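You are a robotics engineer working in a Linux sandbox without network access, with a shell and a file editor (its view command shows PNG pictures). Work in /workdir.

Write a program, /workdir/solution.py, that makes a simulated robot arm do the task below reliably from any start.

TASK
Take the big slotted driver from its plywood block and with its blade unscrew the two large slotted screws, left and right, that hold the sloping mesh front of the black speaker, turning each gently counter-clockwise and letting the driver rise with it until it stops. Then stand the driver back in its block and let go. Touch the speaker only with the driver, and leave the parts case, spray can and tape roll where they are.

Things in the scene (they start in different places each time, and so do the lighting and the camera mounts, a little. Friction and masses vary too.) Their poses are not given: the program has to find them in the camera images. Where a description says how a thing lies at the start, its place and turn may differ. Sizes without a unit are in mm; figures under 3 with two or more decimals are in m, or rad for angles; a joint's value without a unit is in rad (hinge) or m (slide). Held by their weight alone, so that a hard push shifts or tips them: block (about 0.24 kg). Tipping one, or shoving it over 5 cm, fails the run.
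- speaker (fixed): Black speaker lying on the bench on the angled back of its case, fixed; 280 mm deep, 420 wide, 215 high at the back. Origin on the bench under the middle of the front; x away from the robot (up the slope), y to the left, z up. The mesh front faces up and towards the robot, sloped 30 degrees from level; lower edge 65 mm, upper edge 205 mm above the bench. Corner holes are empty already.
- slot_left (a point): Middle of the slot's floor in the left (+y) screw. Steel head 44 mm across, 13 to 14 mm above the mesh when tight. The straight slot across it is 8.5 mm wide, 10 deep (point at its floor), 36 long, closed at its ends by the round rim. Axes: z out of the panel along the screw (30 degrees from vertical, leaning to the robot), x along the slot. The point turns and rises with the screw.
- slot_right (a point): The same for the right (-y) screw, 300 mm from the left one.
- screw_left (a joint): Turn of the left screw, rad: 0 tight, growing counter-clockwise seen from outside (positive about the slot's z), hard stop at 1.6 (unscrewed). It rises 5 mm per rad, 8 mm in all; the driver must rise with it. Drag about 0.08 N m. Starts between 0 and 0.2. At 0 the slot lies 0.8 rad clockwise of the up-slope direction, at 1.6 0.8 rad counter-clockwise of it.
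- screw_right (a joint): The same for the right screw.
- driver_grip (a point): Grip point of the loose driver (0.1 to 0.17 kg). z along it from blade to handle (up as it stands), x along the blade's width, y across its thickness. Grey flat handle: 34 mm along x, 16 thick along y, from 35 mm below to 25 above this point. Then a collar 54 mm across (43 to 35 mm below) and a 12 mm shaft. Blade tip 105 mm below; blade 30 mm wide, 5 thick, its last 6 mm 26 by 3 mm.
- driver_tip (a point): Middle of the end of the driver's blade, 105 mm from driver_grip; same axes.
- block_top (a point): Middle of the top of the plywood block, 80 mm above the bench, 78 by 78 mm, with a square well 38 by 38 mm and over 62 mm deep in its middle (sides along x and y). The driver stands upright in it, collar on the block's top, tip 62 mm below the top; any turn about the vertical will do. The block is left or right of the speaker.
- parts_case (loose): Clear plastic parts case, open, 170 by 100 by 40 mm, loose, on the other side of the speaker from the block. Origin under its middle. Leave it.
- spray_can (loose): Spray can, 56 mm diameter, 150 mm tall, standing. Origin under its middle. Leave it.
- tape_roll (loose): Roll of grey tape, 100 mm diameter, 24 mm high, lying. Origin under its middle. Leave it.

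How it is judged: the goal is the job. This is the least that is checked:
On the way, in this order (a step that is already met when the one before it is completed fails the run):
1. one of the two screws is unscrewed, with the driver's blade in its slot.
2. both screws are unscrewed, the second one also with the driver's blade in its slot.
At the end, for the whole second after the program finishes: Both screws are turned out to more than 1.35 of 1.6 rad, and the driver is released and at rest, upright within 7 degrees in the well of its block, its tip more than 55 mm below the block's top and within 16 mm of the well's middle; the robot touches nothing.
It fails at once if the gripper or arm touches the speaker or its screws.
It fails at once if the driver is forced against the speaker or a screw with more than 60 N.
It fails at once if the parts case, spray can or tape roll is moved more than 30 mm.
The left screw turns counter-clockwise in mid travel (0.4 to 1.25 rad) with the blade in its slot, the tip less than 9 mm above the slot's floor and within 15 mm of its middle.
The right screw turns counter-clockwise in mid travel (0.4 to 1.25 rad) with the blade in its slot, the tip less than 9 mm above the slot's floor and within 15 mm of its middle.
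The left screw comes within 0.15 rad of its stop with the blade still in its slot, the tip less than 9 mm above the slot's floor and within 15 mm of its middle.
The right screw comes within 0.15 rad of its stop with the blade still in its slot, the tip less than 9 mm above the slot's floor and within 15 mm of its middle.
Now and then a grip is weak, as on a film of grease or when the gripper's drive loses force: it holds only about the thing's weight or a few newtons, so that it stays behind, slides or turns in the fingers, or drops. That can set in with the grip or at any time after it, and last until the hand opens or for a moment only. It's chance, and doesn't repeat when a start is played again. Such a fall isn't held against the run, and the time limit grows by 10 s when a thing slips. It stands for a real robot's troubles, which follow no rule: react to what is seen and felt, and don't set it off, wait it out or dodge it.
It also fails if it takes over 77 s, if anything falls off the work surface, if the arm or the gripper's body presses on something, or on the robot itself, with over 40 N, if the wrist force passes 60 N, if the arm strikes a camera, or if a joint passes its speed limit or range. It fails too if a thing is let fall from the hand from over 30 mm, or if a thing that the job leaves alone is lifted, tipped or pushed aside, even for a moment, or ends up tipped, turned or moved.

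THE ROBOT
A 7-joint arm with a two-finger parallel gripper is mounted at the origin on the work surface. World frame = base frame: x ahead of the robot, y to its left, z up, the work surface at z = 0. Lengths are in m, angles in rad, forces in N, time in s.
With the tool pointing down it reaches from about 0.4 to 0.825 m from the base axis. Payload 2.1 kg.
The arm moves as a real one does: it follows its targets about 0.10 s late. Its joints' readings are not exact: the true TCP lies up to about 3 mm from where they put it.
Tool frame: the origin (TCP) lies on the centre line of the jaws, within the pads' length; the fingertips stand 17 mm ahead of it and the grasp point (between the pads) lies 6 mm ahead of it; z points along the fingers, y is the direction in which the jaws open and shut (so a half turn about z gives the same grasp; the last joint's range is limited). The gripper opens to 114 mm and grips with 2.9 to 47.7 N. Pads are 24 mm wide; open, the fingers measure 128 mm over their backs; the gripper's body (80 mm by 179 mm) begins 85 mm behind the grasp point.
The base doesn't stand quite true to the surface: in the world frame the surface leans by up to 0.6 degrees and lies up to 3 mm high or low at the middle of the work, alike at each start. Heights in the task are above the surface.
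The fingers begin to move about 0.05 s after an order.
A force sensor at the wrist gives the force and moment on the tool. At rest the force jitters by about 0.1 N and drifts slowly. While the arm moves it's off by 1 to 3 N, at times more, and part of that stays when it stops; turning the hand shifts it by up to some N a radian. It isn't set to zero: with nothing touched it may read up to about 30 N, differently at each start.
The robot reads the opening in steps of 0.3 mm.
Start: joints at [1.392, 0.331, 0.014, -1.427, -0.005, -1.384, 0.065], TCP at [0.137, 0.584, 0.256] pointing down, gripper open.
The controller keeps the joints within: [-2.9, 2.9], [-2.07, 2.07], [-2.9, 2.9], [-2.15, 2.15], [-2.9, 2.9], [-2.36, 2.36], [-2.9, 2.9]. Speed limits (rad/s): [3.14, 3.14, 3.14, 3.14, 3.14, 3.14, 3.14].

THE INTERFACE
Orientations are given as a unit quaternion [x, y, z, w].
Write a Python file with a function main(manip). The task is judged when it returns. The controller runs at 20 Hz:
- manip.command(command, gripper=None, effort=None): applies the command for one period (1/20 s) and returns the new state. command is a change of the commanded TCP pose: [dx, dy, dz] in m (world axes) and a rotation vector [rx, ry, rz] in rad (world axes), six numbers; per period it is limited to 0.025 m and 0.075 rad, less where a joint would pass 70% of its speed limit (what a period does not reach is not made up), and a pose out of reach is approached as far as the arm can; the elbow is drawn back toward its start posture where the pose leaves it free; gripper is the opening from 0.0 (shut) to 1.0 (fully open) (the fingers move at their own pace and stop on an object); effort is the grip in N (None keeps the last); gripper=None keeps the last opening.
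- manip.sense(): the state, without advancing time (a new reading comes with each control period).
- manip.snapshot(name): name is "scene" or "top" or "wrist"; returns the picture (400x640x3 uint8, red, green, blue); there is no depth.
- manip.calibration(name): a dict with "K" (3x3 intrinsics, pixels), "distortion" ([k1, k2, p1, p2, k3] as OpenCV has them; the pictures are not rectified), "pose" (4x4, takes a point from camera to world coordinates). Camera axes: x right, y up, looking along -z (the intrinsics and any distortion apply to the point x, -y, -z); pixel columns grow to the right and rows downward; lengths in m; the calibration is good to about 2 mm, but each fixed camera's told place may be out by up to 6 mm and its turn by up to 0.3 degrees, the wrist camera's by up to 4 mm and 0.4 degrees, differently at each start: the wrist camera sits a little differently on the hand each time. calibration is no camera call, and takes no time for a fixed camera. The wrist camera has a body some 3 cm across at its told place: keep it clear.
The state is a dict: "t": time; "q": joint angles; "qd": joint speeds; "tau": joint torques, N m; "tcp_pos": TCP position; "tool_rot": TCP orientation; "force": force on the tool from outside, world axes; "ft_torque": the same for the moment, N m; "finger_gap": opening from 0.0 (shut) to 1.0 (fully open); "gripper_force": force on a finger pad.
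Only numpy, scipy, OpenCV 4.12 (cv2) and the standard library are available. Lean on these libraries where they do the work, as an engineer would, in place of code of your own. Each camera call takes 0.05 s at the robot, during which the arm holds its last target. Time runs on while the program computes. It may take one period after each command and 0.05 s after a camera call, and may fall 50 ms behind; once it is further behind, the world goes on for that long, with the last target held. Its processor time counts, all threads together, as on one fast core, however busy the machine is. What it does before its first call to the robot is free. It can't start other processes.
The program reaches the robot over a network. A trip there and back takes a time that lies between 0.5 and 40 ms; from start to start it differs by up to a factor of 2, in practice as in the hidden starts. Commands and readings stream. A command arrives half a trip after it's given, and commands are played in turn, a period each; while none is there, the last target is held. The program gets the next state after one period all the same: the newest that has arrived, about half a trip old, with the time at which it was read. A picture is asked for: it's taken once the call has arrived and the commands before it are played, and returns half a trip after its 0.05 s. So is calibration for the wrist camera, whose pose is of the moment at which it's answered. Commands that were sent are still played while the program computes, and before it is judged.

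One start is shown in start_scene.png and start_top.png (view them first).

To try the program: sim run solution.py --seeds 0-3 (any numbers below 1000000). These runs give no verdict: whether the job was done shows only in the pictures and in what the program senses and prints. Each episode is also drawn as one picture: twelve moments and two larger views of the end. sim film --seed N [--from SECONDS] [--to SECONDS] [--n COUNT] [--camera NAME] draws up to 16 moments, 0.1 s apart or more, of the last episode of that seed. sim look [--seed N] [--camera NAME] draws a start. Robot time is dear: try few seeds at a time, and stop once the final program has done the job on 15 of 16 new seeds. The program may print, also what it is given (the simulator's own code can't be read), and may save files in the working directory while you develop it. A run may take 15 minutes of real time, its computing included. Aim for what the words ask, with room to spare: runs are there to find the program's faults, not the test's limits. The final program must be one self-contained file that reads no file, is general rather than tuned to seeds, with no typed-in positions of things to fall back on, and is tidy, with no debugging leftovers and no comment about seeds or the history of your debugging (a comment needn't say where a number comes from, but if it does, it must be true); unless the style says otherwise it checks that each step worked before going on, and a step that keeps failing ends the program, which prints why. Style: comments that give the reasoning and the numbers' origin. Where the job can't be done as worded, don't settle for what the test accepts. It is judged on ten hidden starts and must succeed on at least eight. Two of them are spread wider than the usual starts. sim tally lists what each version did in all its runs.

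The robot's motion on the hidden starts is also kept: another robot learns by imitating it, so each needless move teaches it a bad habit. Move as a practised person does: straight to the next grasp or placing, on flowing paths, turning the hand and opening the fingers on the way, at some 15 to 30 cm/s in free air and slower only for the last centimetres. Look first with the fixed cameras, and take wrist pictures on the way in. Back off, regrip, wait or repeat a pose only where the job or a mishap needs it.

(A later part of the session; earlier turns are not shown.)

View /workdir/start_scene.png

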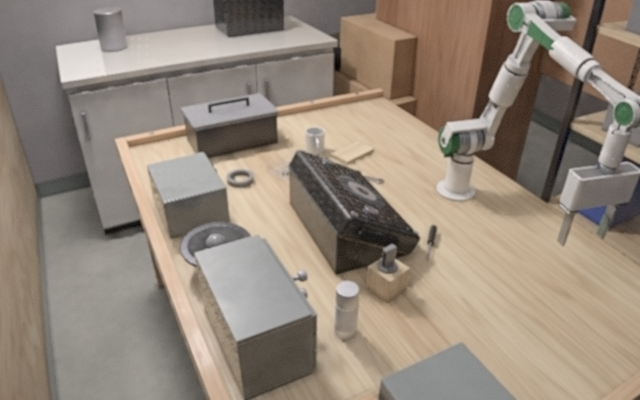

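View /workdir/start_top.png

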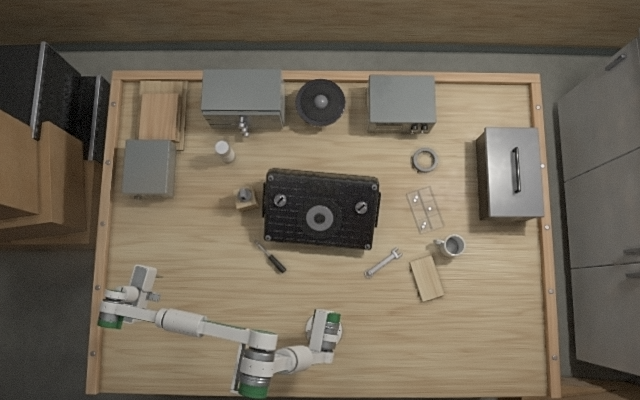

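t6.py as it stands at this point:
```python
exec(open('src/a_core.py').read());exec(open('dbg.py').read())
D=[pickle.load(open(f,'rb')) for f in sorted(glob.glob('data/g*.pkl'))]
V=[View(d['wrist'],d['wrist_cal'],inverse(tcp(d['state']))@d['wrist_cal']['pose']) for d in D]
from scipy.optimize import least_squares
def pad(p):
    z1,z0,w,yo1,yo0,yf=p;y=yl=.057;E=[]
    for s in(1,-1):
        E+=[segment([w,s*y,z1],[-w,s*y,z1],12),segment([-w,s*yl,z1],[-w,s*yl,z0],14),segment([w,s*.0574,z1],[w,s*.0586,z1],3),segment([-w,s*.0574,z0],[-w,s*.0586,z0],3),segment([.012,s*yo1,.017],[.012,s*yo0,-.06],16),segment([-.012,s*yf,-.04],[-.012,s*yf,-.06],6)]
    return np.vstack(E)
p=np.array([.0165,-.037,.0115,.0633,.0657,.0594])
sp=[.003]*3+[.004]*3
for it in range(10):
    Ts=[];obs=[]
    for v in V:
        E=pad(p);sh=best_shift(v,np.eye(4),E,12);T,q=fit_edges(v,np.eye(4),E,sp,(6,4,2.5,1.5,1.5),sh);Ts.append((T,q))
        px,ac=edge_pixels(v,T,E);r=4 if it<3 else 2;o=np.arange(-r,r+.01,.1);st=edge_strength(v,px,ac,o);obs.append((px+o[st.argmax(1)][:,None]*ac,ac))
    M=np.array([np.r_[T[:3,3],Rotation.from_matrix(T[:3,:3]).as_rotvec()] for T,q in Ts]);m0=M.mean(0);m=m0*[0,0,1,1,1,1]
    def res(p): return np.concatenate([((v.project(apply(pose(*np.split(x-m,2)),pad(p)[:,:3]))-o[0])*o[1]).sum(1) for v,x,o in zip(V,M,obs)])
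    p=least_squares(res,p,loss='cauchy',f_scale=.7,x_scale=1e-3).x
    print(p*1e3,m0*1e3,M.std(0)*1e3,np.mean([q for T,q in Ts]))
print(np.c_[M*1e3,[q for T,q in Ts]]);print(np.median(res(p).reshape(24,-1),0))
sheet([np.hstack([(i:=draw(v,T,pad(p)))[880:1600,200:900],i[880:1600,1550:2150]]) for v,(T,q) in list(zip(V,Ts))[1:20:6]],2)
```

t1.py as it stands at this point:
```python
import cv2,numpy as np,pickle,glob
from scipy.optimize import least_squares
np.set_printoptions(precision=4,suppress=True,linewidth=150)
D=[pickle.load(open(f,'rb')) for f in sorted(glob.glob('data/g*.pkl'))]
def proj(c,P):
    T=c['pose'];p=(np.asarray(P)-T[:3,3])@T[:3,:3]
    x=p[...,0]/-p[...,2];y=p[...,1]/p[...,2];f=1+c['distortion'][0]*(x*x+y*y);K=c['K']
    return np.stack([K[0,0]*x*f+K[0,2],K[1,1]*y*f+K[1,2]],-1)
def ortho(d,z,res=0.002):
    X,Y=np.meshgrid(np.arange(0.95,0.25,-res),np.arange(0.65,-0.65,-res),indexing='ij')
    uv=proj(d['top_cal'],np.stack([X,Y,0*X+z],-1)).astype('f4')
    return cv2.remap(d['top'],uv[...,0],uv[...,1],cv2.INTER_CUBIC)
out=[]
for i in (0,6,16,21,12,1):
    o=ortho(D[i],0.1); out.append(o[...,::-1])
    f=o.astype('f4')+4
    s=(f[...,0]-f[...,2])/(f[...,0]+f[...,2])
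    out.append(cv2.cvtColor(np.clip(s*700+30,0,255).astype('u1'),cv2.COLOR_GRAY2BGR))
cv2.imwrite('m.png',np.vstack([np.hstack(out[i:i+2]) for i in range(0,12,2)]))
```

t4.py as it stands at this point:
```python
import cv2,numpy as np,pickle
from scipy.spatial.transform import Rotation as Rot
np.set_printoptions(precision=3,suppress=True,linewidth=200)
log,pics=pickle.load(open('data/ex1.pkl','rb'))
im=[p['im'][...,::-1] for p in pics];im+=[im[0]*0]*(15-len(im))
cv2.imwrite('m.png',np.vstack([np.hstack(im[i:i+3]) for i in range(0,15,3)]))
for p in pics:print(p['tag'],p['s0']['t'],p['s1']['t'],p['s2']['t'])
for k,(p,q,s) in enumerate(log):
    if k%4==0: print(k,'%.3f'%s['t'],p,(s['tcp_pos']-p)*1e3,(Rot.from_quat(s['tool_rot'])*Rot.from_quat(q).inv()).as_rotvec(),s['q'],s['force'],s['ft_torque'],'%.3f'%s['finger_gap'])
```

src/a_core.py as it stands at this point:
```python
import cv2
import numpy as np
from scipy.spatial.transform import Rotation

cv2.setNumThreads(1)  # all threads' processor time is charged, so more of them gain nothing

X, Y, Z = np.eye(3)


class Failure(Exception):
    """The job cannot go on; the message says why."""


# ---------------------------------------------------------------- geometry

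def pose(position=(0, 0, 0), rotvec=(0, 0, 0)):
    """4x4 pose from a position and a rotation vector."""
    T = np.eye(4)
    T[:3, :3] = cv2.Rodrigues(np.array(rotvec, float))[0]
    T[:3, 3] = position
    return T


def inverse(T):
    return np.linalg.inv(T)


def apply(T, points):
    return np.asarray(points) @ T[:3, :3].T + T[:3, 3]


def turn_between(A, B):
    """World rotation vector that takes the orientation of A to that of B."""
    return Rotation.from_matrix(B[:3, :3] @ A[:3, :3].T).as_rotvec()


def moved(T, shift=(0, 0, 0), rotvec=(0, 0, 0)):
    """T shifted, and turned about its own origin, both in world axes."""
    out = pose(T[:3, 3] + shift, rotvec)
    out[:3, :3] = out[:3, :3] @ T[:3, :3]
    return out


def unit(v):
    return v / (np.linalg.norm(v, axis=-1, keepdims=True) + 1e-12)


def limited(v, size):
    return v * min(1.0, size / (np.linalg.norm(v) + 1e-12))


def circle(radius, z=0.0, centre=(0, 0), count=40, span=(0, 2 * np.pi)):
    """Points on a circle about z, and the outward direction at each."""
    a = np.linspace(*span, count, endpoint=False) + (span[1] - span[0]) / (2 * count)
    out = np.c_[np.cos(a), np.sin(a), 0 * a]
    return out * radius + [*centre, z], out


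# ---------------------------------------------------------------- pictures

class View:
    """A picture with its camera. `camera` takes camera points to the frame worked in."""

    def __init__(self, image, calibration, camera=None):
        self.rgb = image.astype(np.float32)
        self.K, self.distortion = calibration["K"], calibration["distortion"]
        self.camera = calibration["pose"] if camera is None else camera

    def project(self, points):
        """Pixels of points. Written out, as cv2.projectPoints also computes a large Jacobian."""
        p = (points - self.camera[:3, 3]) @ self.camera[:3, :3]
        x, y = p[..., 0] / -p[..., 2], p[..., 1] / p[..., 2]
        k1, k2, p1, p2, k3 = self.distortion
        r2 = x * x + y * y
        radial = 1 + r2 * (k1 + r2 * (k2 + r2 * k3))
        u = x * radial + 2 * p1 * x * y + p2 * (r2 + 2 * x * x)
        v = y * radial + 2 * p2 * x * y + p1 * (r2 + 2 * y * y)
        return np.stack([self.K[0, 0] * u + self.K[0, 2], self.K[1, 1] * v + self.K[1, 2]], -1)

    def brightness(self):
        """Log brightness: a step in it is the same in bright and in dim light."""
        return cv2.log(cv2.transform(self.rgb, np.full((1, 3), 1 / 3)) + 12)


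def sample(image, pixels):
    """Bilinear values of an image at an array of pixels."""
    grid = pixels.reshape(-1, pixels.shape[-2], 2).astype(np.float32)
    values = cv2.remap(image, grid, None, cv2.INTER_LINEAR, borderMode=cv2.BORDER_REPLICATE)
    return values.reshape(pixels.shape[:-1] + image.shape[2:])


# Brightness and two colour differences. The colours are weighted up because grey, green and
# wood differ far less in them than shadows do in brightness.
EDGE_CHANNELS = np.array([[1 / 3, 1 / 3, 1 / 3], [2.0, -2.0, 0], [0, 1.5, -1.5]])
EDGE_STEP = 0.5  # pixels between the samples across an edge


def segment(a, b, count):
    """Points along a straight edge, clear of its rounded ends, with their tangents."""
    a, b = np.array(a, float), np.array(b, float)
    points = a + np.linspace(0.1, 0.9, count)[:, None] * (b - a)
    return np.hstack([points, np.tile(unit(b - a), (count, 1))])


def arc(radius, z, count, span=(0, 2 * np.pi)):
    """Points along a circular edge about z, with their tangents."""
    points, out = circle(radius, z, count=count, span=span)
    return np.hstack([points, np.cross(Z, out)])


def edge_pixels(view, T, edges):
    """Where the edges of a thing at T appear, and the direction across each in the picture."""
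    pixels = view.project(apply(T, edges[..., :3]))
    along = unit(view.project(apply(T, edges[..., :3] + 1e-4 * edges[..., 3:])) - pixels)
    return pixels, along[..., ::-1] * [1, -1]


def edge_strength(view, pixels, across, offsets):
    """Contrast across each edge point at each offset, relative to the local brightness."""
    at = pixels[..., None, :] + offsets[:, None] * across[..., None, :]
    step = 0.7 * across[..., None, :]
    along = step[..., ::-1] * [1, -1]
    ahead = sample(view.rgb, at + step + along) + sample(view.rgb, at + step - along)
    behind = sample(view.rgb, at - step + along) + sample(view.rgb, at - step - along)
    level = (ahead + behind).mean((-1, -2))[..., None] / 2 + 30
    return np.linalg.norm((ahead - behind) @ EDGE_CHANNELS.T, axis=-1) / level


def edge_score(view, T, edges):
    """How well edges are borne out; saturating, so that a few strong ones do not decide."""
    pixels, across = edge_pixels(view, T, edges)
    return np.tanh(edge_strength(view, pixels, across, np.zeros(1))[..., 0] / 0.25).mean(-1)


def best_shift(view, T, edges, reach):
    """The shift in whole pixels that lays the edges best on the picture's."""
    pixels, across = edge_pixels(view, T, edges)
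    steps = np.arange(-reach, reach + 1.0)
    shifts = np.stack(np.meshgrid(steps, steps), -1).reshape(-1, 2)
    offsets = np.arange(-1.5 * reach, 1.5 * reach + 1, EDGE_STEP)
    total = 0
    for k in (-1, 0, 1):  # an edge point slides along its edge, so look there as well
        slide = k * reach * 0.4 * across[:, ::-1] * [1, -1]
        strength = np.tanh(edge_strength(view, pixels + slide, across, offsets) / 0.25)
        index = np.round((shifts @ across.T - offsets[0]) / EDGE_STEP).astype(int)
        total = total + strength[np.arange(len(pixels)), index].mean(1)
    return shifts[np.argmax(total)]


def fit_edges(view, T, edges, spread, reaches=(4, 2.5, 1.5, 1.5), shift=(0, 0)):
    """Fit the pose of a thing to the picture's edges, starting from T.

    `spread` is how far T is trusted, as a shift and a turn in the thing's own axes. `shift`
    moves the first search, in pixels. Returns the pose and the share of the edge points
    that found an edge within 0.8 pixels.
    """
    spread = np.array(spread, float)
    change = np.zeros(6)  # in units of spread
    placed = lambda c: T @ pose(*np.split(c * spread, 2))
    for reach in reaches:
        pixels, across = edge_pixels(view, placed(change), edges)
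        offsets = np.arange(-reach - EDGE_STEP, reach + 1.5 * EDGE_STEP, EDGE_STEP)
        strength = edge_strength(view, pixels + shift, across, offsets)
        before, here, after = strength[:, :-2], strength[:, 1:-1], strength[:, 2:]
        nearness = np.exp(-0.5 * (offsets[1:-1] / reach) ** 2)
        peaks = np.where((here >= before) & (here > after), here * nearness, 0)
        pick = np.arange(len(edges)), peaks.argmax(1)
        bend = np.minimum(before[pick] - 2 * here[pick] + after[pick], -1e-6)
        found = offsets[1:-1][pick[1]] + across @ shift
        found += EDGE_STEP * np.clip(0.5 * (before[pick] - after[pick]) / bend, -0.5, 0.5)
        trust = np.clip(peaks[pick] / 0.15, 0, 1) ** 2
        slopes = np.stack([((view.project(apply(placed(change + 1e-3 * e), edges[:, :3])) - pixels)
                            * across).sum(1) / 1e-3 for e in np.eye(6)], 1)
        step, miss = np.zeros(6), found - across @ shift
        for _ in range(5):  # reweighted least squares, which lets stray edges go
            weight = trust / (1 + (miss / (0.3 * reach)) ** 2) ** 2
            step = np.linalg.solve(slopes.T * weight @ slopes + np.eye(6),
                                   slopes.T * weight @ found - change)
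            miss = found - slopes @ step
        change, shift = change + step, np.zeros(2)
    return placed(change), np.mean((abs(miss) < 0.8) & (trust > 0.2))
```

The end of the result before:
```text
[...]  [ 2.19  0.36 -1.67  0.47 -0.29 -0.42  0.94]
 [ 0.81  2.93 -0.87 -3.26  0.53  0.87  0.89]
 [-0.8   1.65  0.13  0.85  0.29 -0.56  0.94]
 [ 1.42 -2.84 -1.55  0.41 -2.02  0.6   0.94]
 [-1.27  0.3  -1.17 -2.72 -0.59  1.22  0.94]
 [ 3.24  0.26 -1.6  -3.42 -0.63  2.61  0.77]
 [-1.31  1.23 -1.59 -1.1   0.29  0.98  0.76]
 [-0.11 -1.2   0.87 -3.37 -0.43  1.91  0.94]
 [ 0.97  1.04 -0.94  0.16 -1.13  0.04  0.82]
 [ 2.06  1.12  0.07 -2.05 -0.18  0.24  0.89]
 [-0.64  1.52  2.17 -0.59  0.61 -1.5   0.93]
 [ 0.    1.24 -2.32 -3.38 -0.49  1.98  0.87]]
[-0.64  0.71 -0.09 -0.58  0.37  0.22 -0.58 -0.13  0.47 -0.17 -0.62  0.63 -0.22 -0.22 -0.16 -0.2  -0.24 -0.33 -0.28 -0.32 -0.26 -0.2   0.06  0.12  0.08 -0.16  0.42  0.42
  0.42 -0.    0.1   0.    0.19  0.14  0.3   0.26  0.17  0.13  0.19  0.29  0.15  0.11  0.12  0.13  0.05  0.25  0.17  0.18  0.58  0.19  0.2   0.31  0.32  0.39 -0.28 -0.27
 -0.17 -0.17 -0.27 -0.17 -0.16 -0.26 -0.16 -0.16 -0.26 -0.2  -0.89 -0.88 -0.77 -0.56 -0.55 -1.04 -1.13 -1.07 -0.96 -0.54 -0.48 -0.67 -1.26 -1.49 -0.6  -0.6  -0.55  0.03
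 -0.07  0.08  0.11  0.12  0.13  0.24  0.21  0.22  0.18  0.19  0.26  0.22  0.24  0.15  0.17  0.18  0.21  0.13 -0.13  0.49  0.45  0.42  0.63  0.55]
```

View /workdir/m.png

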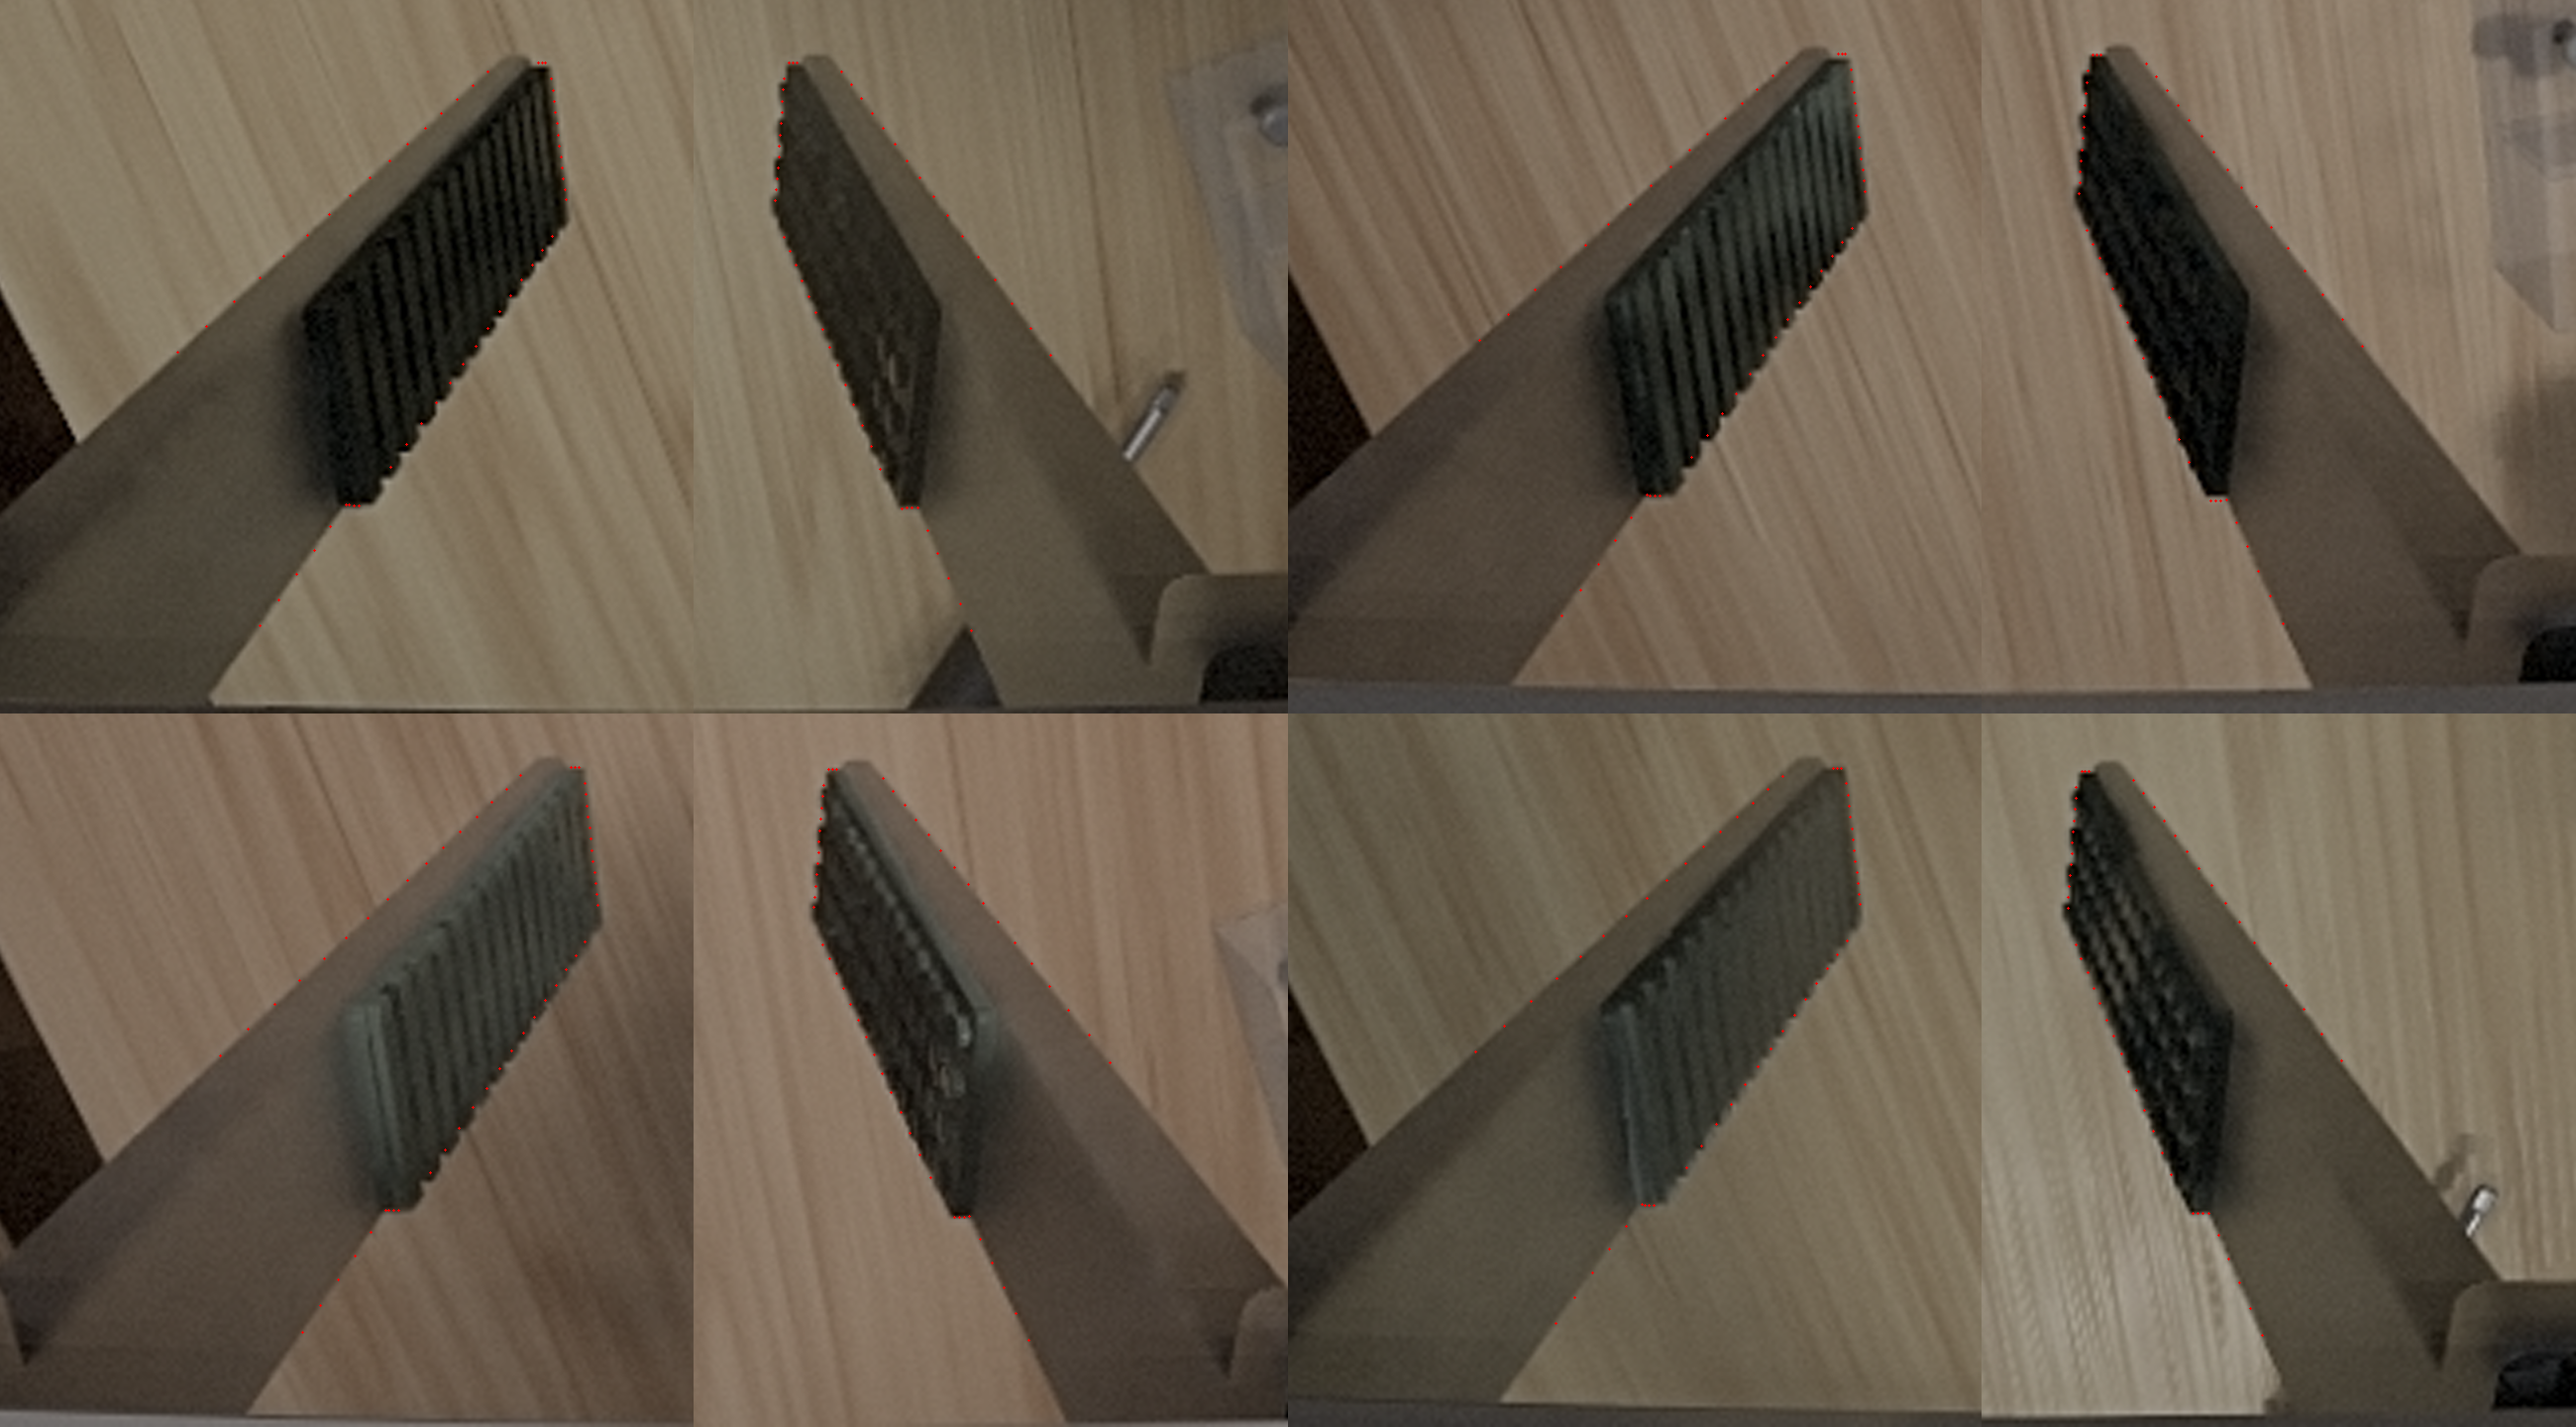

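```bash
cd /workdir; cat > src/b_scene.py <<'E'


# ---------------------------------------------------------------- the things' shapes
# Sizes are the task's unless they are said to be measured.

# The panel's frame: origin in the middle of the mesh, x up the slope, z out of the mesh.
SLOPE = np.radians(30)
PANEL_HEIGHT = 0.135        # half way between the lower (65 mm) and the upper edge (205 mm)
SPEAKER_TOP = 0.215
SPEAKER_HALF = np.array([0.140, 0.210])
RING_AT = (-0.020, 0.0)     # the grey ring on the mesh, measured in top pictures
RING_RADII = (0.021, 0.050)
SCREW_UP = 0.040            # the screws' place up the slope, measured likewise
SCREW_SIDE = {"left": 0.150, "right": -0.150}
HEAD_HEIGHT = 0.0135        # of a tight screw above the mesh
SLOT_DEPTH = 0.010
SLOT_TIGHT = -0.8           # the slot's direction from up-slope when the screw is tight
SCREW_STOP = 1.6
PITCH = 0.005               # rise per radian

# The driver's frame: origin at the tip, z towards the handle, x along the blade's width.
COLLAR_RADIUS = 0.027
COLLAR_Z = (0.062, 0.070)
HANDLE_HALF = np.array([0.017, 0.008])
HANDLE_TOP = 0.130
BLOCK_HEIGHT = 0.080
WELL_HALF = 0.019

# The gripper, in the tool frame.
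FULL_GAP = 0.114
FINGERTIP = 0.017
BODY_HALF = np.array([0.040, 0.0895])
BODY_Z = -0.079             # 85 mm behind the grasp point, which is 6 mm ahead of the TCP


def finger_edges():
    """Outline of the wide-open fingers, measured as the mean over 24 wrist pictures."""
    edges = []
    half, front, back = 0.011, 0.0146, -0.0433  # of a pad
    for side in (1, -1):
        pad = side * FULL_GAP / 2
        inner, outer = pad + side * 0.0004, pad + side * 0.0016
        edges += [segment([half, pad, front], [-half, pad, front], 12),
                  segment([-half, pad, front], [-half, pad, back], 14),
                  segment([half, inner, front], [half, outer, front], 3),
                  segment([-half, inner, back], [-half, outer, back], 3),
                  segment([0.012, side * 0.0626, 0.017], [0.012, side * 0.0661, -0.06], 16),
                  segment([-0.012, side * 0.0596, -0.04], [-0.012, side * 0.0596, -0.06], 6)]
    return np.vstack(edges)


def behind_box(eye, points, low, high):
    """Which points a box hides from the eye."""
    ray = points - eye + 1e-9
    a, b = (np.array(low) - eye) / ray, (np.array(high) - eye) / ray
    enter, leave = np.minimum(a, b).max(1), np.maximum(a, b).min(1)
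    return (enter < leave) & (enter < 0.995)


def collar_edges(eye):
    """The collar's edges as seen from `eye`, which is given in the driver's frame."""
    facing = np.arctan2(eye[1], eye[0])
    edges = np.vstack([arc(COLLAR_RADIUS, COLLAR_Z[1], 40, (facing + 1.3, facing + 2 * np.pi - 1.3)),
                       arc(COLLAR_RADIUS, COLLAR_Z[0], 24, (facing - 1.2, facing + 1.2))])
    margin = HANDLE_HALF + 0.001
    return edges[~behind_box(eye, edges[:, :3], [*-margin, COLLAR_Z[1]], [*margin, HANDLE_TOP])]


def handle_edges():
    """The four edges of the handle's top, set in a little because they are rounded."""
    corners = [[*((HANDLE_HALF - 0.0005) * s), HANDLE_TOP - 0.0005]
               for s in ((1, 1), (-1, 1), (-1, -1), (1, -1))]
    return np.vstack([segment(corners[i - 1], corners[i], 10 if i % 2 else 5) for i in range(4)])


# ---------------------------------------------------------------- finding things

def level_grid(height, cell):
    """Points at one height over the part of the bench in front of the robot that it reaches."""
    x, y = np.meshgrid(np.arange(0.2, 0.85, cell), np.arange(-0.7, 0.7, cell), indexing="ij")
    return np.stack([x, y, np.full_like(x, height)], -1)


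def find_panel(top):
    """The panel's pose: its place from the grey ring, its turn from the two bright screws."""
    light, cell, n = top.brightness(), 0.004, 18
    grid = level_grid(PANEL_HEIGHT + RING_AT[0] * np.sin(SLOPE), cell)
    radius = np.hypot(*np.mgrid[-n:n + 1, -n:n + 1]) * cell
    ring = np.where(radius < RING_RADII[0], 0.3, radius < RING_RADII[1]).astype(np.float32)
    match = cv2.matchTemplate(sample(light, top.project(grid)), ring, cv2.TM_CCOEFF_NORMED)
    if match.max() < 0.6:  # the ring scores 0.75 and more, anything else under 0.6
        raise Failure("the speaker's ring is not in the top picture")
    centre = grid[n:, n:][np.unravel_index(match.argmax(), match.shape)]
    panels = [pose(centre, yaw * Z) @ pose(rotvec=-SLOPE * Y) @ pose([-RING_AT[0], 0, 0])
              for yaw in np.arange(-1.0, 1.0, 0.015)]
    on, off = (np.vstack([circle(r, HEAD_HEIGHT, (SCREW_UP, y), 16)[0] for y in SCREW_SIDE.values()])
               for r in (0.017, 0.028))
    seen = lambda points: sample(light, top.project(np.array([apply(T, points) for T in panels])))
    return panels[np.argmax((seen(on) - seen(off)).mean(1))]


def speaker_frame(panel):
    """The level frame on the bench under the middle of the panel."""
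    return pose([*panel[:2, 3], 0], np.arctan2(panel[1, 0], panel[0, 0]) * Z)


def find_standing_driver(top, panel):
    """Where the driver's tip is: its collar is a dark, colourless disc with wood all round."""
    cell = 0.003
    grid = level_grid(BLOCK_HEIGHT + 0.010, cell)
    rgb = sample(top.rgb, top.project(grid))
    light, wood = np.log(rgb[..., 0] + 8), cv2.blur(rgb[..., 0] - rgb[..., 2], (2, 2))
    darker, greyer = [], []
    for way in circle(1, count=16)[0][:, :2]:
        at = lambda image, r: np.roll(image, np.round(-r * way / cell).astype(int), (0, 1))
        darker.append(at(light, 0.034) - at(light, 0.021))
        greyer.append((at(wood, 0.036) - at(wood, 0.018)) / (at(wood, 0.036).clip(0) + 10))
    # The fourth worst of 16 directions forgives a shadow, but not a corner or a thin thing.
    darker, greyer = (np.partition(a, 3, axis=0)[3].clip(0, 1) for a in (darker, greyer))
    score = cv2.blur(np.sqrt(darker * greyer), (3, 3))
    beside = abs(apply(inverse(speaker_frame(panel)), grid)[..., 1]) > SPEAKER_HALF[1] + 0.02
    # The inside of a mug is such a disc too, but the ring round it is not wood.
    ring_is_wood = np.min([np.roll(wood, np.round(-0.036 * way / cell).astype(int), (0, 1))
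                           for way in circle(1, count=8)[0][:, :2]], 0)
    score *= beside
    if score.max() < 0.12:
        raise Failure("the driver is not in the top picture")
    return np.array([*grid[np.unravel_index(score.argmax(), score.shape)][:2], BLOCK_HEIGHT - COLLAR_Z[0]])


def fit_standing_driver(view, tip):
    """The upright driver's pose in a wrist picture, and the share of its outline that was found."""
    T = pose(tip)
    edges = collar_edges(apply(inverse(T), view.camera[:3, 3]))
    shift = best_shift(view, T, edges, 16)
    T, _ = fit_edges(view, T, edges, [0.01, 0.01, 0.002, 0, 0, 0], (3, 2), shift)
    turns = [T @ pose(rotvec=yaw * Z) for yaw in np.arange(-np.pi / 2, np.pi / 2, 0.07)]
    top = handle_edges()
    T = max(turns, key=lambda turned: edge_score(view, turned, top))
    edges = np.vstack([collar_edges(apply(inverse(T), view.camera[:3, 3])), top])
    return fit_edges(view, T, edges, [0.003, 0.003, 0.002, 0, 0, 0.1], (2.5, 1.5, 1.5))
E
cat > t7.py <<'E'
for f in('src/a_core.py','src/b_scene.py','dbg.py'):exec(open(f).read())
D=[pickle.load(open(f,'rb')) for f in sorted(glob.glob('data/g*.pkl'))]
np.set_printoptions(precision=3)
for d in D:
    t=time.time();top=View(d['top'],d['top_cal']);P=find_panel(top);t1=time.time();tip=find_standing_driver(top,P)
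    print(P[:2,3],np.arctan2(P[1,0],P[0,0]).round(3),tip,apply(inverse(speaker_frame(P)),tip),round(t1-t,3),round(time.time()-t1,3))
log,pics=pickle.load(open('data/ex1.pkl','rb'));ims=[]
for i in(3,4,5,6,7):
    p=pics[i];v=View(p['im'],p['cal']);t=time.time();T,q=fit_standing_driver(v,[.457,-.266,.018]);print(T[:3,3]*1e3,np.arctan2(T[1,0],T[0,0]),q,time.time()-t)
    u=(v.project(apply(T,[0,0,.09]))*4).astype(int);im=draw(v,T,np.vstack([collar_edges(apply(inverse(T),v.camera[:3,3])),handle_edges()]));ims.append(im[u[1]-250:u[1]+250,u[0]-250:u[0]+250])
sheet(ims,3)
E
python3 t7.py
```

View /workdir/m.png

```text
[0.429 0.057] 0.05 [ 0.455 -0.265  0.018] [ 0.01  -0.323  0.018] 0.054 0.169
[0.557 0.127] 0.2 [ 0.443 -0.478  0.018] [-0.232 -0.571  0.018] 0.031 0.045
[0.609 0.008] -0.01 [ 0.47  -0.283  0.018] [-0.136 -0.292  0.018] 0.027 0.045
[0.573 0.007] 0.155 [ 0.53  -0.337  0.018] [-0.096 -0.333  0.018] 0.028 0.044
[ 0.528 -0.03 ] -0.34 [ 0.515 -0.376  0.018] [ 0.103 -0.331  0.018] 0.028 0.045
[0.509 0.081] 0.275 [ 0.446 -0.331  0.018] [-0.172 -0.379  0.018] 0.03 0.044
[0.457 0.045] 0.065 [0.578 0.326 0.018] [0.139 0.272 0.018] 0.028 0.045
[0.529 0.117] 0.08 [ 0.395 -0.433  0.018] [-0.178 -0.538  0.018] 0.027 0.044
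[0.509 0.103] 0.17 [0.47  0.407 0.018] [0.013 0.306 0.018] 0.027 0.045
[0.573 0.005] 0.08 [0.413 0.35  0.018] [-0.132  0.356  0.018] 0.027 0.045
[0.581 0.049] 0.08 [ 0.359 -0.415  0.018] [-0.259 -0.445  0.018] 0.028 0.049
[ 0.528 -0.026] -0.34 [0.506 0.485 0.018] [-0.191  0.474  0.018] 0.027 0.049
[0.577 0.041] -0.16 [ 0.545 -0.445  0.018] [ 0.046 -0.485  0.018] 0.028 0.044
[0.585 0.027] -0.04 [ 0.449 -0.46   0.018] [-0.117 -0.492  0.018] 0.029 0.047
[ 0.421 -0.005] 0.2 [0.362 0.464 0.018] [0.035 0.471 0.018] 0.029 0.048
[ 0.545 -0.003] -0.145 [ 0.359 -0.496  0.018] [-0.113 -0.515  0.018] 0.03 0.05
[0.569 0.017] 0.035 [ 0.509 -0.274  0.018] [-0.07  -0.288  0.018] 0.028 0.046
[ 0.569 -0.015] -0.145 [0.374 0.395 0.018] [-0.252  0.377  0.018] 0.027 0.046
[0.561 0.077] -0.175 [0.41  0.425 0.018] [-0.209  0.316  0.018] 0.028 0.048
[ 0.501 -0.036] -0.235 [0.431 0.461 0.018] [-0.184  0.467  0.018] 0.028 0.046
[ 0.581 -0.103] -0.16 [0.509 0.254 0.018] [-0.128  0.341  0.018] 0.027 0.048
[ 0.497 -0.077] -0.28 [0.551 0.461 0.018] [-0.096  0.532  0.018] 0.028 0.049
[ 0.537 -0.01 ] 0.095 [0.431 0.278 0.018] [-0.078  0.297  0.018] 0.029 0.048
[0.525 0.085] 0.05 [ 0.467 -0.322  0.018] [-0.079 -0.403  0.018] 0.029 0.048
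[ 454.404 -261.112   18.316] 1.4334890821110755 0.27631578947368424 0.0472719669342041
[ 440.899 -278.303   18.143] 0.40333787147066485 0.5232558139534884 0.031028270721435547
[ 450.479 -266.682   16.972] 0.3936825314347866 0.6987951807228916 0.029285430908203125
[ 451.595 -267.533   18.135] 0.34051301641766074 0.5185185185185185 0.030486345291137695
[ 451.366 -267.384   17.399] 0.4431191629708045 0.4864864864864865 0.029143333435058594
```

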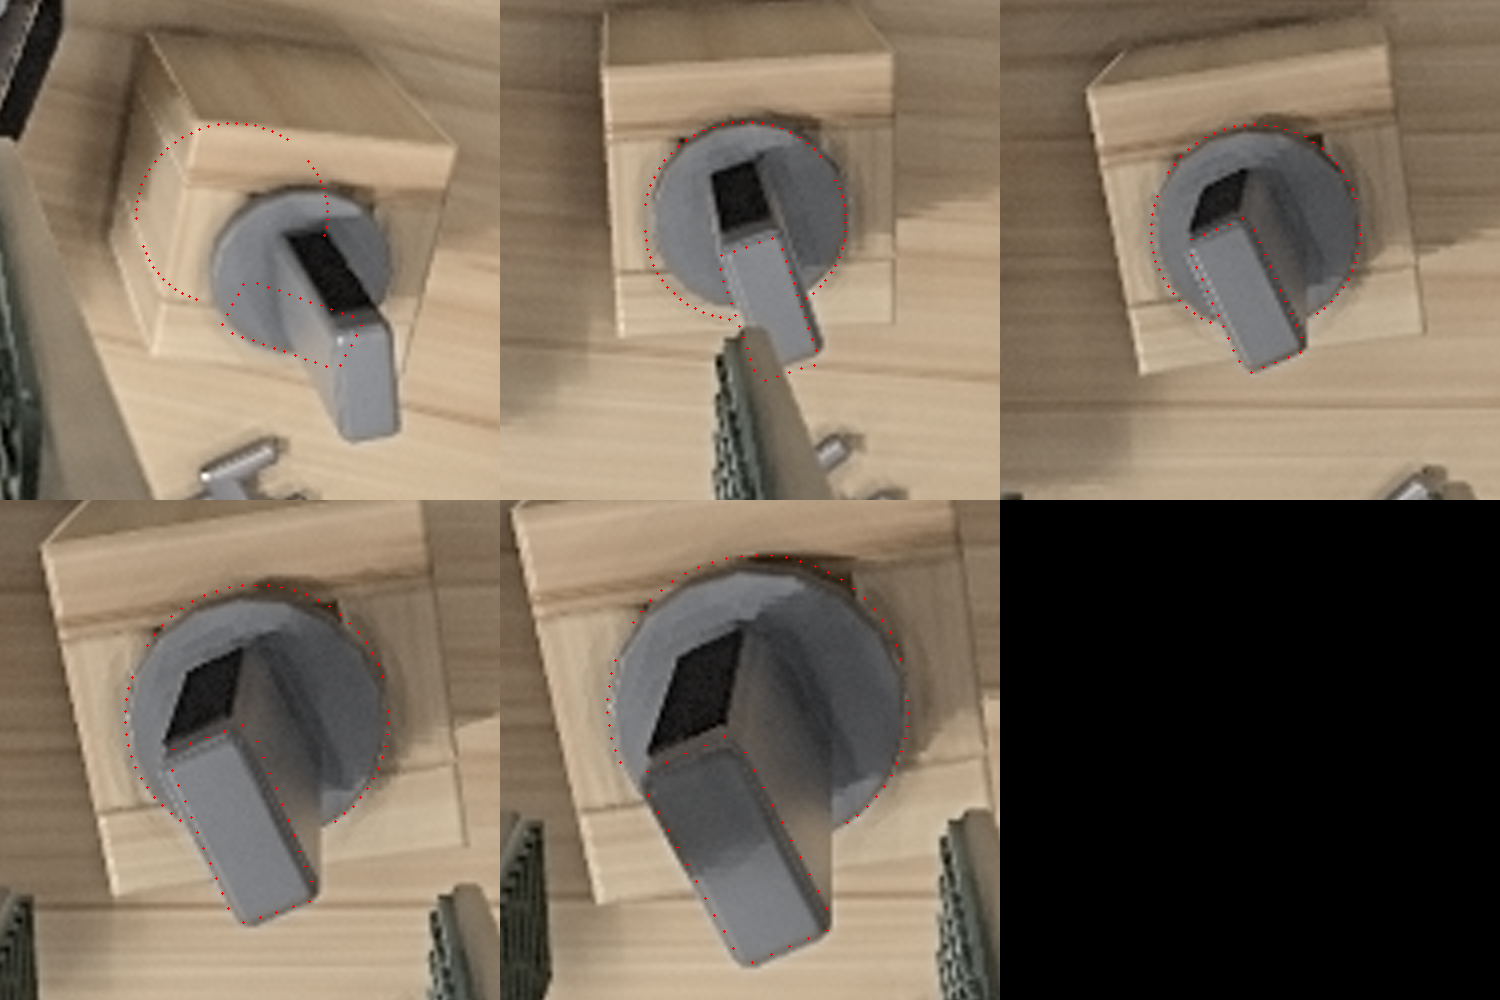

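```bash
cd /workdir; python3 - <<'E'
s=open('src/b_scene.py').read()
a=s.index("    # The inside of a mug");b=s.index("    if score.max() < 0.12")
s=s[:a]+"    score *= beside * wooden\n"+s[b:]
s=s.replace("    darker, greyer = [], []\n","    tint = wood / (rgb[..., 0] + 10)\n    darker, greyer, wooden = [], [], []\n")
s=s.replace(""".clip(0) + 10))
""",""".clip(0) + 10))
        wooden.append(at(tint, 0.036) / np.median(tint[::4, ::4]))  # unlike the rim of a mug
""")
s=s.replace("darker, greyer = (np.partition(a, 3, axis=0)[3].clip(0, 1) for a in (darker, greyer))","darker, greyer, wooden = (np.sort(a, 0)[3].clip(0, 1) for a in (darker, greyer, wooden))")
s=s.replace("    score *= beside * wooden\n","    score *= beside * wooden ** 2\n")
open('src/b_scene.py','w').write(s)
E
cat > src/c_arm.py <<'E'


# ---------------------------------------------------------------- the arm

PERIOD = 0.05
LAG = 0.125        # from a command to the reading that shows it, measured
FREE_SPEED = 0.27  # m/s in free air
TURN_SPEED = 1.2   # rad/s in free air; the controller allows 1.5
BLEND = np.hanning(13)[1:-1] / np.hanning(13).sum()  # rounds starts and corners over 0.55 s

# From a fit of the arm's links to its readings: the elbow meets its limit when the wrist comes
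# within 0.44 m of the shoulder.
SHOULDER = np.array([0, 0, 0.214])
WRIST = np.array([0, 0, -0.323])  # in the tool frame
WRIST_NEAREST = 0.455


def tcp_pose(state):
    return pose(state["tcp_pos"], Rotation.from_quat(state["tool_rot"]).as_rotvec())


def between(A, B, share):
    return moved(A, share * (B[:3, 3] - A[:3, 3]), share * turn_between(A, B))


class Arm:
    """Moves a frame that is fixed in the hand: the driver's tip, or where that is to be."""

    def __init__(self, manip):
        self.manip = manip
        self.state = manip.sense()
        self.target = tcp_pose(self.state)  # the controller's target, as far as it is known
        self.sent = deque([(self.state["t"], self.target)], maxlen=12)
        self.gripper = self.effort = None
        self.held = np.eye(4)  # the moved frame, in the tool frame
        self.restart(self.target)

    @property
    def tcp(self):
        return tcp_pose(self.state)

    @property
    def gap(self):
        return self.state["finger_gap"] * FULL_GAP

    def set_gap(self, gap, effort=None):
        """The fingers follow from the next command on."""
        self.gripper, self.effort = gap / FULL_GAP, effort

    def restart(self, tcp):
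        """Begin a new path, from rest at `tcp`."""
        self.path = deque([tcp] * len(BLEND), maxlen=len(BLEND))
        self.aim = tcp @ self.held

    def hold(self, frame):
        """From now on move this frame, given in the tool frame."""
        self.aim = self.aim @ inverse(self.held) @ frame
        self.held = frame

    def tcp_for(self, aim):
        """The TCP pose that puts the held frame at `aim`.

        Close to the base the tilted hand would fold the elbow past its limit. The hand then
        leans outwards about the tip; the slot has play for the few degrees that this takes.
        """
        for _ in range(3):
            wrist = apply(aim @ inverse(self.held), WRIST)
            short = WRIST_NEAREST - np.linalg.norm(wrist - SHOULDER)
            if short > 0:
                lever = np.cross(wrist - aim[:3, 3], unit(wrist - SHOULDER))
                aim = moved(aim, rotvec=lever * short / (lever @ lever))
        return aim @ inverse(self.held)

    def send(self, tcp, correct=True):
        """Command a TCP pose for one period.

        The controller drops what a joint cannot do in a period, and the joints stick a little,
        so in free air the known target is corrected by where the arm is found to be.
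        """
        if correct:
            self.correct_target()
        change = np.r_[limited(tcp[:3, 3] - self.target[:3, 3], 0.024),
                       limited(turn_between(self.target, tcp), 0.072)]
        self.target = moved(self.target, change[:3], change[3:])
        self.state = self.manip.command(change, gripper=self.gripper, effort=self.effort)
        self.sent.append((self.state["t"], self.target))

    def correct_target(self):
        times = [t for t, _ in self.sent]
        if len(times) < 2:
            return
        at = np.interp(self.state["t"] - LAG, times, range(len(times)))
        i = min(int(at), len(times) - 2)
        before, after = self.sent[i][1], self.sent[i + 1][1]
        expected, tcp = between(before, after, at - i), self.tcp
        shift, turn = tcp[:3, 3] - expected[:3, 3], turn_between(expected, tcp)
        # The lag is known only to half a period, so that much of a step is no error.
        shift -= limited(shift, 0.0001 + 0.5 * np.linalg.norm(after[:3, 3] - before[:3, 3]))
        turn -= limited(turn, 0.001 + 0.5 * np.linalg.norm(turn_between(before, after)))
        for k, (t, T) in enumerate(list(self.sent)):
            self.sent[k] = t, moved(T, 0.25 * shift, 0.25 * turn)
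        self.target = self.sent[-1][1]

    def advance(self, aim, correct=True):
        """One period along the rounded path, whose unrounded head is now at `aim`."""
        self.aim = aim
        self.path.append(self.tcp_for(aim))
        path = np.array(self.path)
        mean = np.tensordot(BLEND, path @ self.held, 1)
        u, _, vt = np.linalg.svd(mean[:3, :3])
        mean[:3, :3] = u @ vt
        self.send(mean @ inverse(self.held), correct)

    def glide(self, goal, speed=FREE_SPEED, watch=None):
        """Head straight for `goal`, without stopping: the next move blends in."""
        start = self.aim
        time = max(np.linalg.norm(goal[:3, 3] - start[:3, 3]) / speed,
                   np.linalg.norm(turn_between(start, goal)) / TURN_SPEED)
        steps = max(1, round(time / PERIOD))
        for k in range(1, steps + 1):
            self.advance(between(start, goal, k / steps))
            if watch:
                watch()

    def arrive(self, watch=None):
        """Run out the blend, which brings the arm to rest at its aim."""
        for _ in BLEND:
            self.advance(self.aim)
            if watch:
                watch()
E
sed -i 's/^import cv2$/from collections import deque\n\nimport cv2/' src/a_core.py
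cat > devwrap.py <<'E'

import pickle as _pk, os as _os
_main=main
class _W:
    def __init__(s,m): s.m=m;s.log=[];s.pics=[]
    def command(s,c,gripper=None,effort=None):
        st=s.m.command(c,gripper=gripper,effort=effort);s.log.append((np.array(c),gripper,st));return st
    def sense(s): return s.m.sense()
    def calibration(s,n):
        c=s.m.calibration(n);s.cal=getattr(s,'cal',{});s.cal.setdefault(n,c);return c
    def snapshot(s,n):
        s0=s.m.sense();im=s.m.snapshot(n);s.pics.append(dict(name=n,im=im,s0=s0,s1=s.m.sense()));return im
NOTES=[]
def main(m):
    w=_W(m)
    try:_main(w)
    finally:
        k=0
        while True:
            try: fd=_os.open(f'/workdir/data/r{k:03d}.pkl',_os.O_CREAT|_os.O_EXCL|_os.O_WRONLY);break
            except FileExistsError:k+=1
        with _os.fdopen(fd,'wb') as f:_pk.dump(dict(log=w.log,pics=w.pics,cal=w.cal,notes=NOTES),f)
        print('saved',k)
E
cat > src/x_ex2.py <<'E'

DOWN=pose(rotvec=np.pi*X)
def main(manip):
    np.set_printoptions(precision=4,suppress=True)
    arm=Arm(manip)
    top=View(manip.snapshot('top'),manip.calibration('top'))
    panel=find_panel(top);tip=find_standing_driver(top,panel)
    cal=manip.calibration('wrist');mount=inverse(tcp_pose(manip.sense()))@cal['pose']
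    v=View(manip.snapshot('wrist'),cal,mount);E=finger_edges()
    T,q=fit_edges(v,np.eye(4),E,[.003]*3+[.002]*3,(6,4,2.5,1.5,1.5),best_shift(v,np.eye(4),E,12));mount=inverse(T)@mount;print(T[:3,3],q)
    def look():
        s0=manip.sense();im=manip.snapshot('wrist');s1=manip.sense()
        t=between(tcp_pose(s0),tcp_pose(s1),1-.05/(s1['t']-s0['t']));NOTES.append(t@mount)
        return View(im,cal,t@mount)
    arm.hold(pose([0,0,.105])@DOWN);arm.set_gap(.042)
    arm.glide(pose(tip+.17*Z));arm.glide(pose(tip+.115*Z),.08)
    D,q=fit_standing_driver(look(),tip);print(D,q)
    arm.glide(moved(D,.06*Z),.12);arm.glide(D,.08);arm.arrive();look()
    arm.set_gap(0,45)
    for k in range(14):arm.advance(arm.aim,False)
    look();arm.glide(moved(D,.08*Z),.12);look();arm.glide(moved(D,.12*Z),.12);look();arm.glide(moved(D,.22*Z))
    S=panel@pose([SCREW_UP,np.sign(tip[1])*.15,HEAD_HEIGHT],-.7*Z)
    for o in([-.022,0,.05],[0,0,.03],[0,0,.012]):
        arm.glide(S@pose(o));arm.arrive();look()
    arm.glide(S@pose([0,0,.08]));arm.glide(moved(D,.22*Z))
    for o in([-.02,0,.13],[-.02,0,.10],[0,0,.075]):
        arm.glide(D@pose(o));arm.arrive();look()
    arm.glide(moved(D,.004*Z),.05);arm.arrive()
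    f0=arm.state['force']
    for k in range(40):
        arm.send(arm.tcp_for(moved(D,(.004-k*.00025)*Z)),False)
        if arm.state['force'][2]-f0[2]>15:break
    for k in range(6):arm.send(arm.target,False)
E
python3 t7.py | head -24 | sed -n '14,17p'; cat src/a_core.py src/b_scene.py src/c_arm.py src/x_ex2.py devwrap.py > ex2.py; sim run ex2.py --seeds 5
```

```text
[0.585 0.027] -0.04 [ 0.449 -0.46   0.018] [-0.117 -0.492  0.018] 0.04 0.094
[ 0.421 -0.005] 0.2 [0.365 0.464 0.018] [0.038 0.47  0.018] 0.041 0.085
seed 5: ran (21.26 s, 0.12 s of it while the program computed)
  peaks (forces smoothed over 0.04 s; joint_speed as a share of its limit): {'wrist_N': 16.17, 'joint_speed': 0.3}
  printed:
    [0.0035 0.0014 0.0026] 0.8981481481481481
    [[ 0.9016  0.4325  0.      0.4476]
     [-0.4325  0.9016  0.     -0.3307]
     [ 0.      0.      1.      0.016 ]
     [ 0.      0.      0.      1.    ]] 0.7831325301204819
    saved 0
seed 5 drawn, picture: /workdir/pics/film_26_5.png
1 run
Traceback (most recent call last):
  File "/workdir/t7.py", line 5, in <module>
    t=time.time();top=View(d['top'],d['top_cal']);P=find_panel(top);t1=time.time();tip=find_standing_driver(top,P)
                                                                                       ~~~~~~~~~~~~~~~~~~~~^^^^^^^
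  File "<string>", line 126, in find_standing_driver
Failure: the driver is not in the top picture
```

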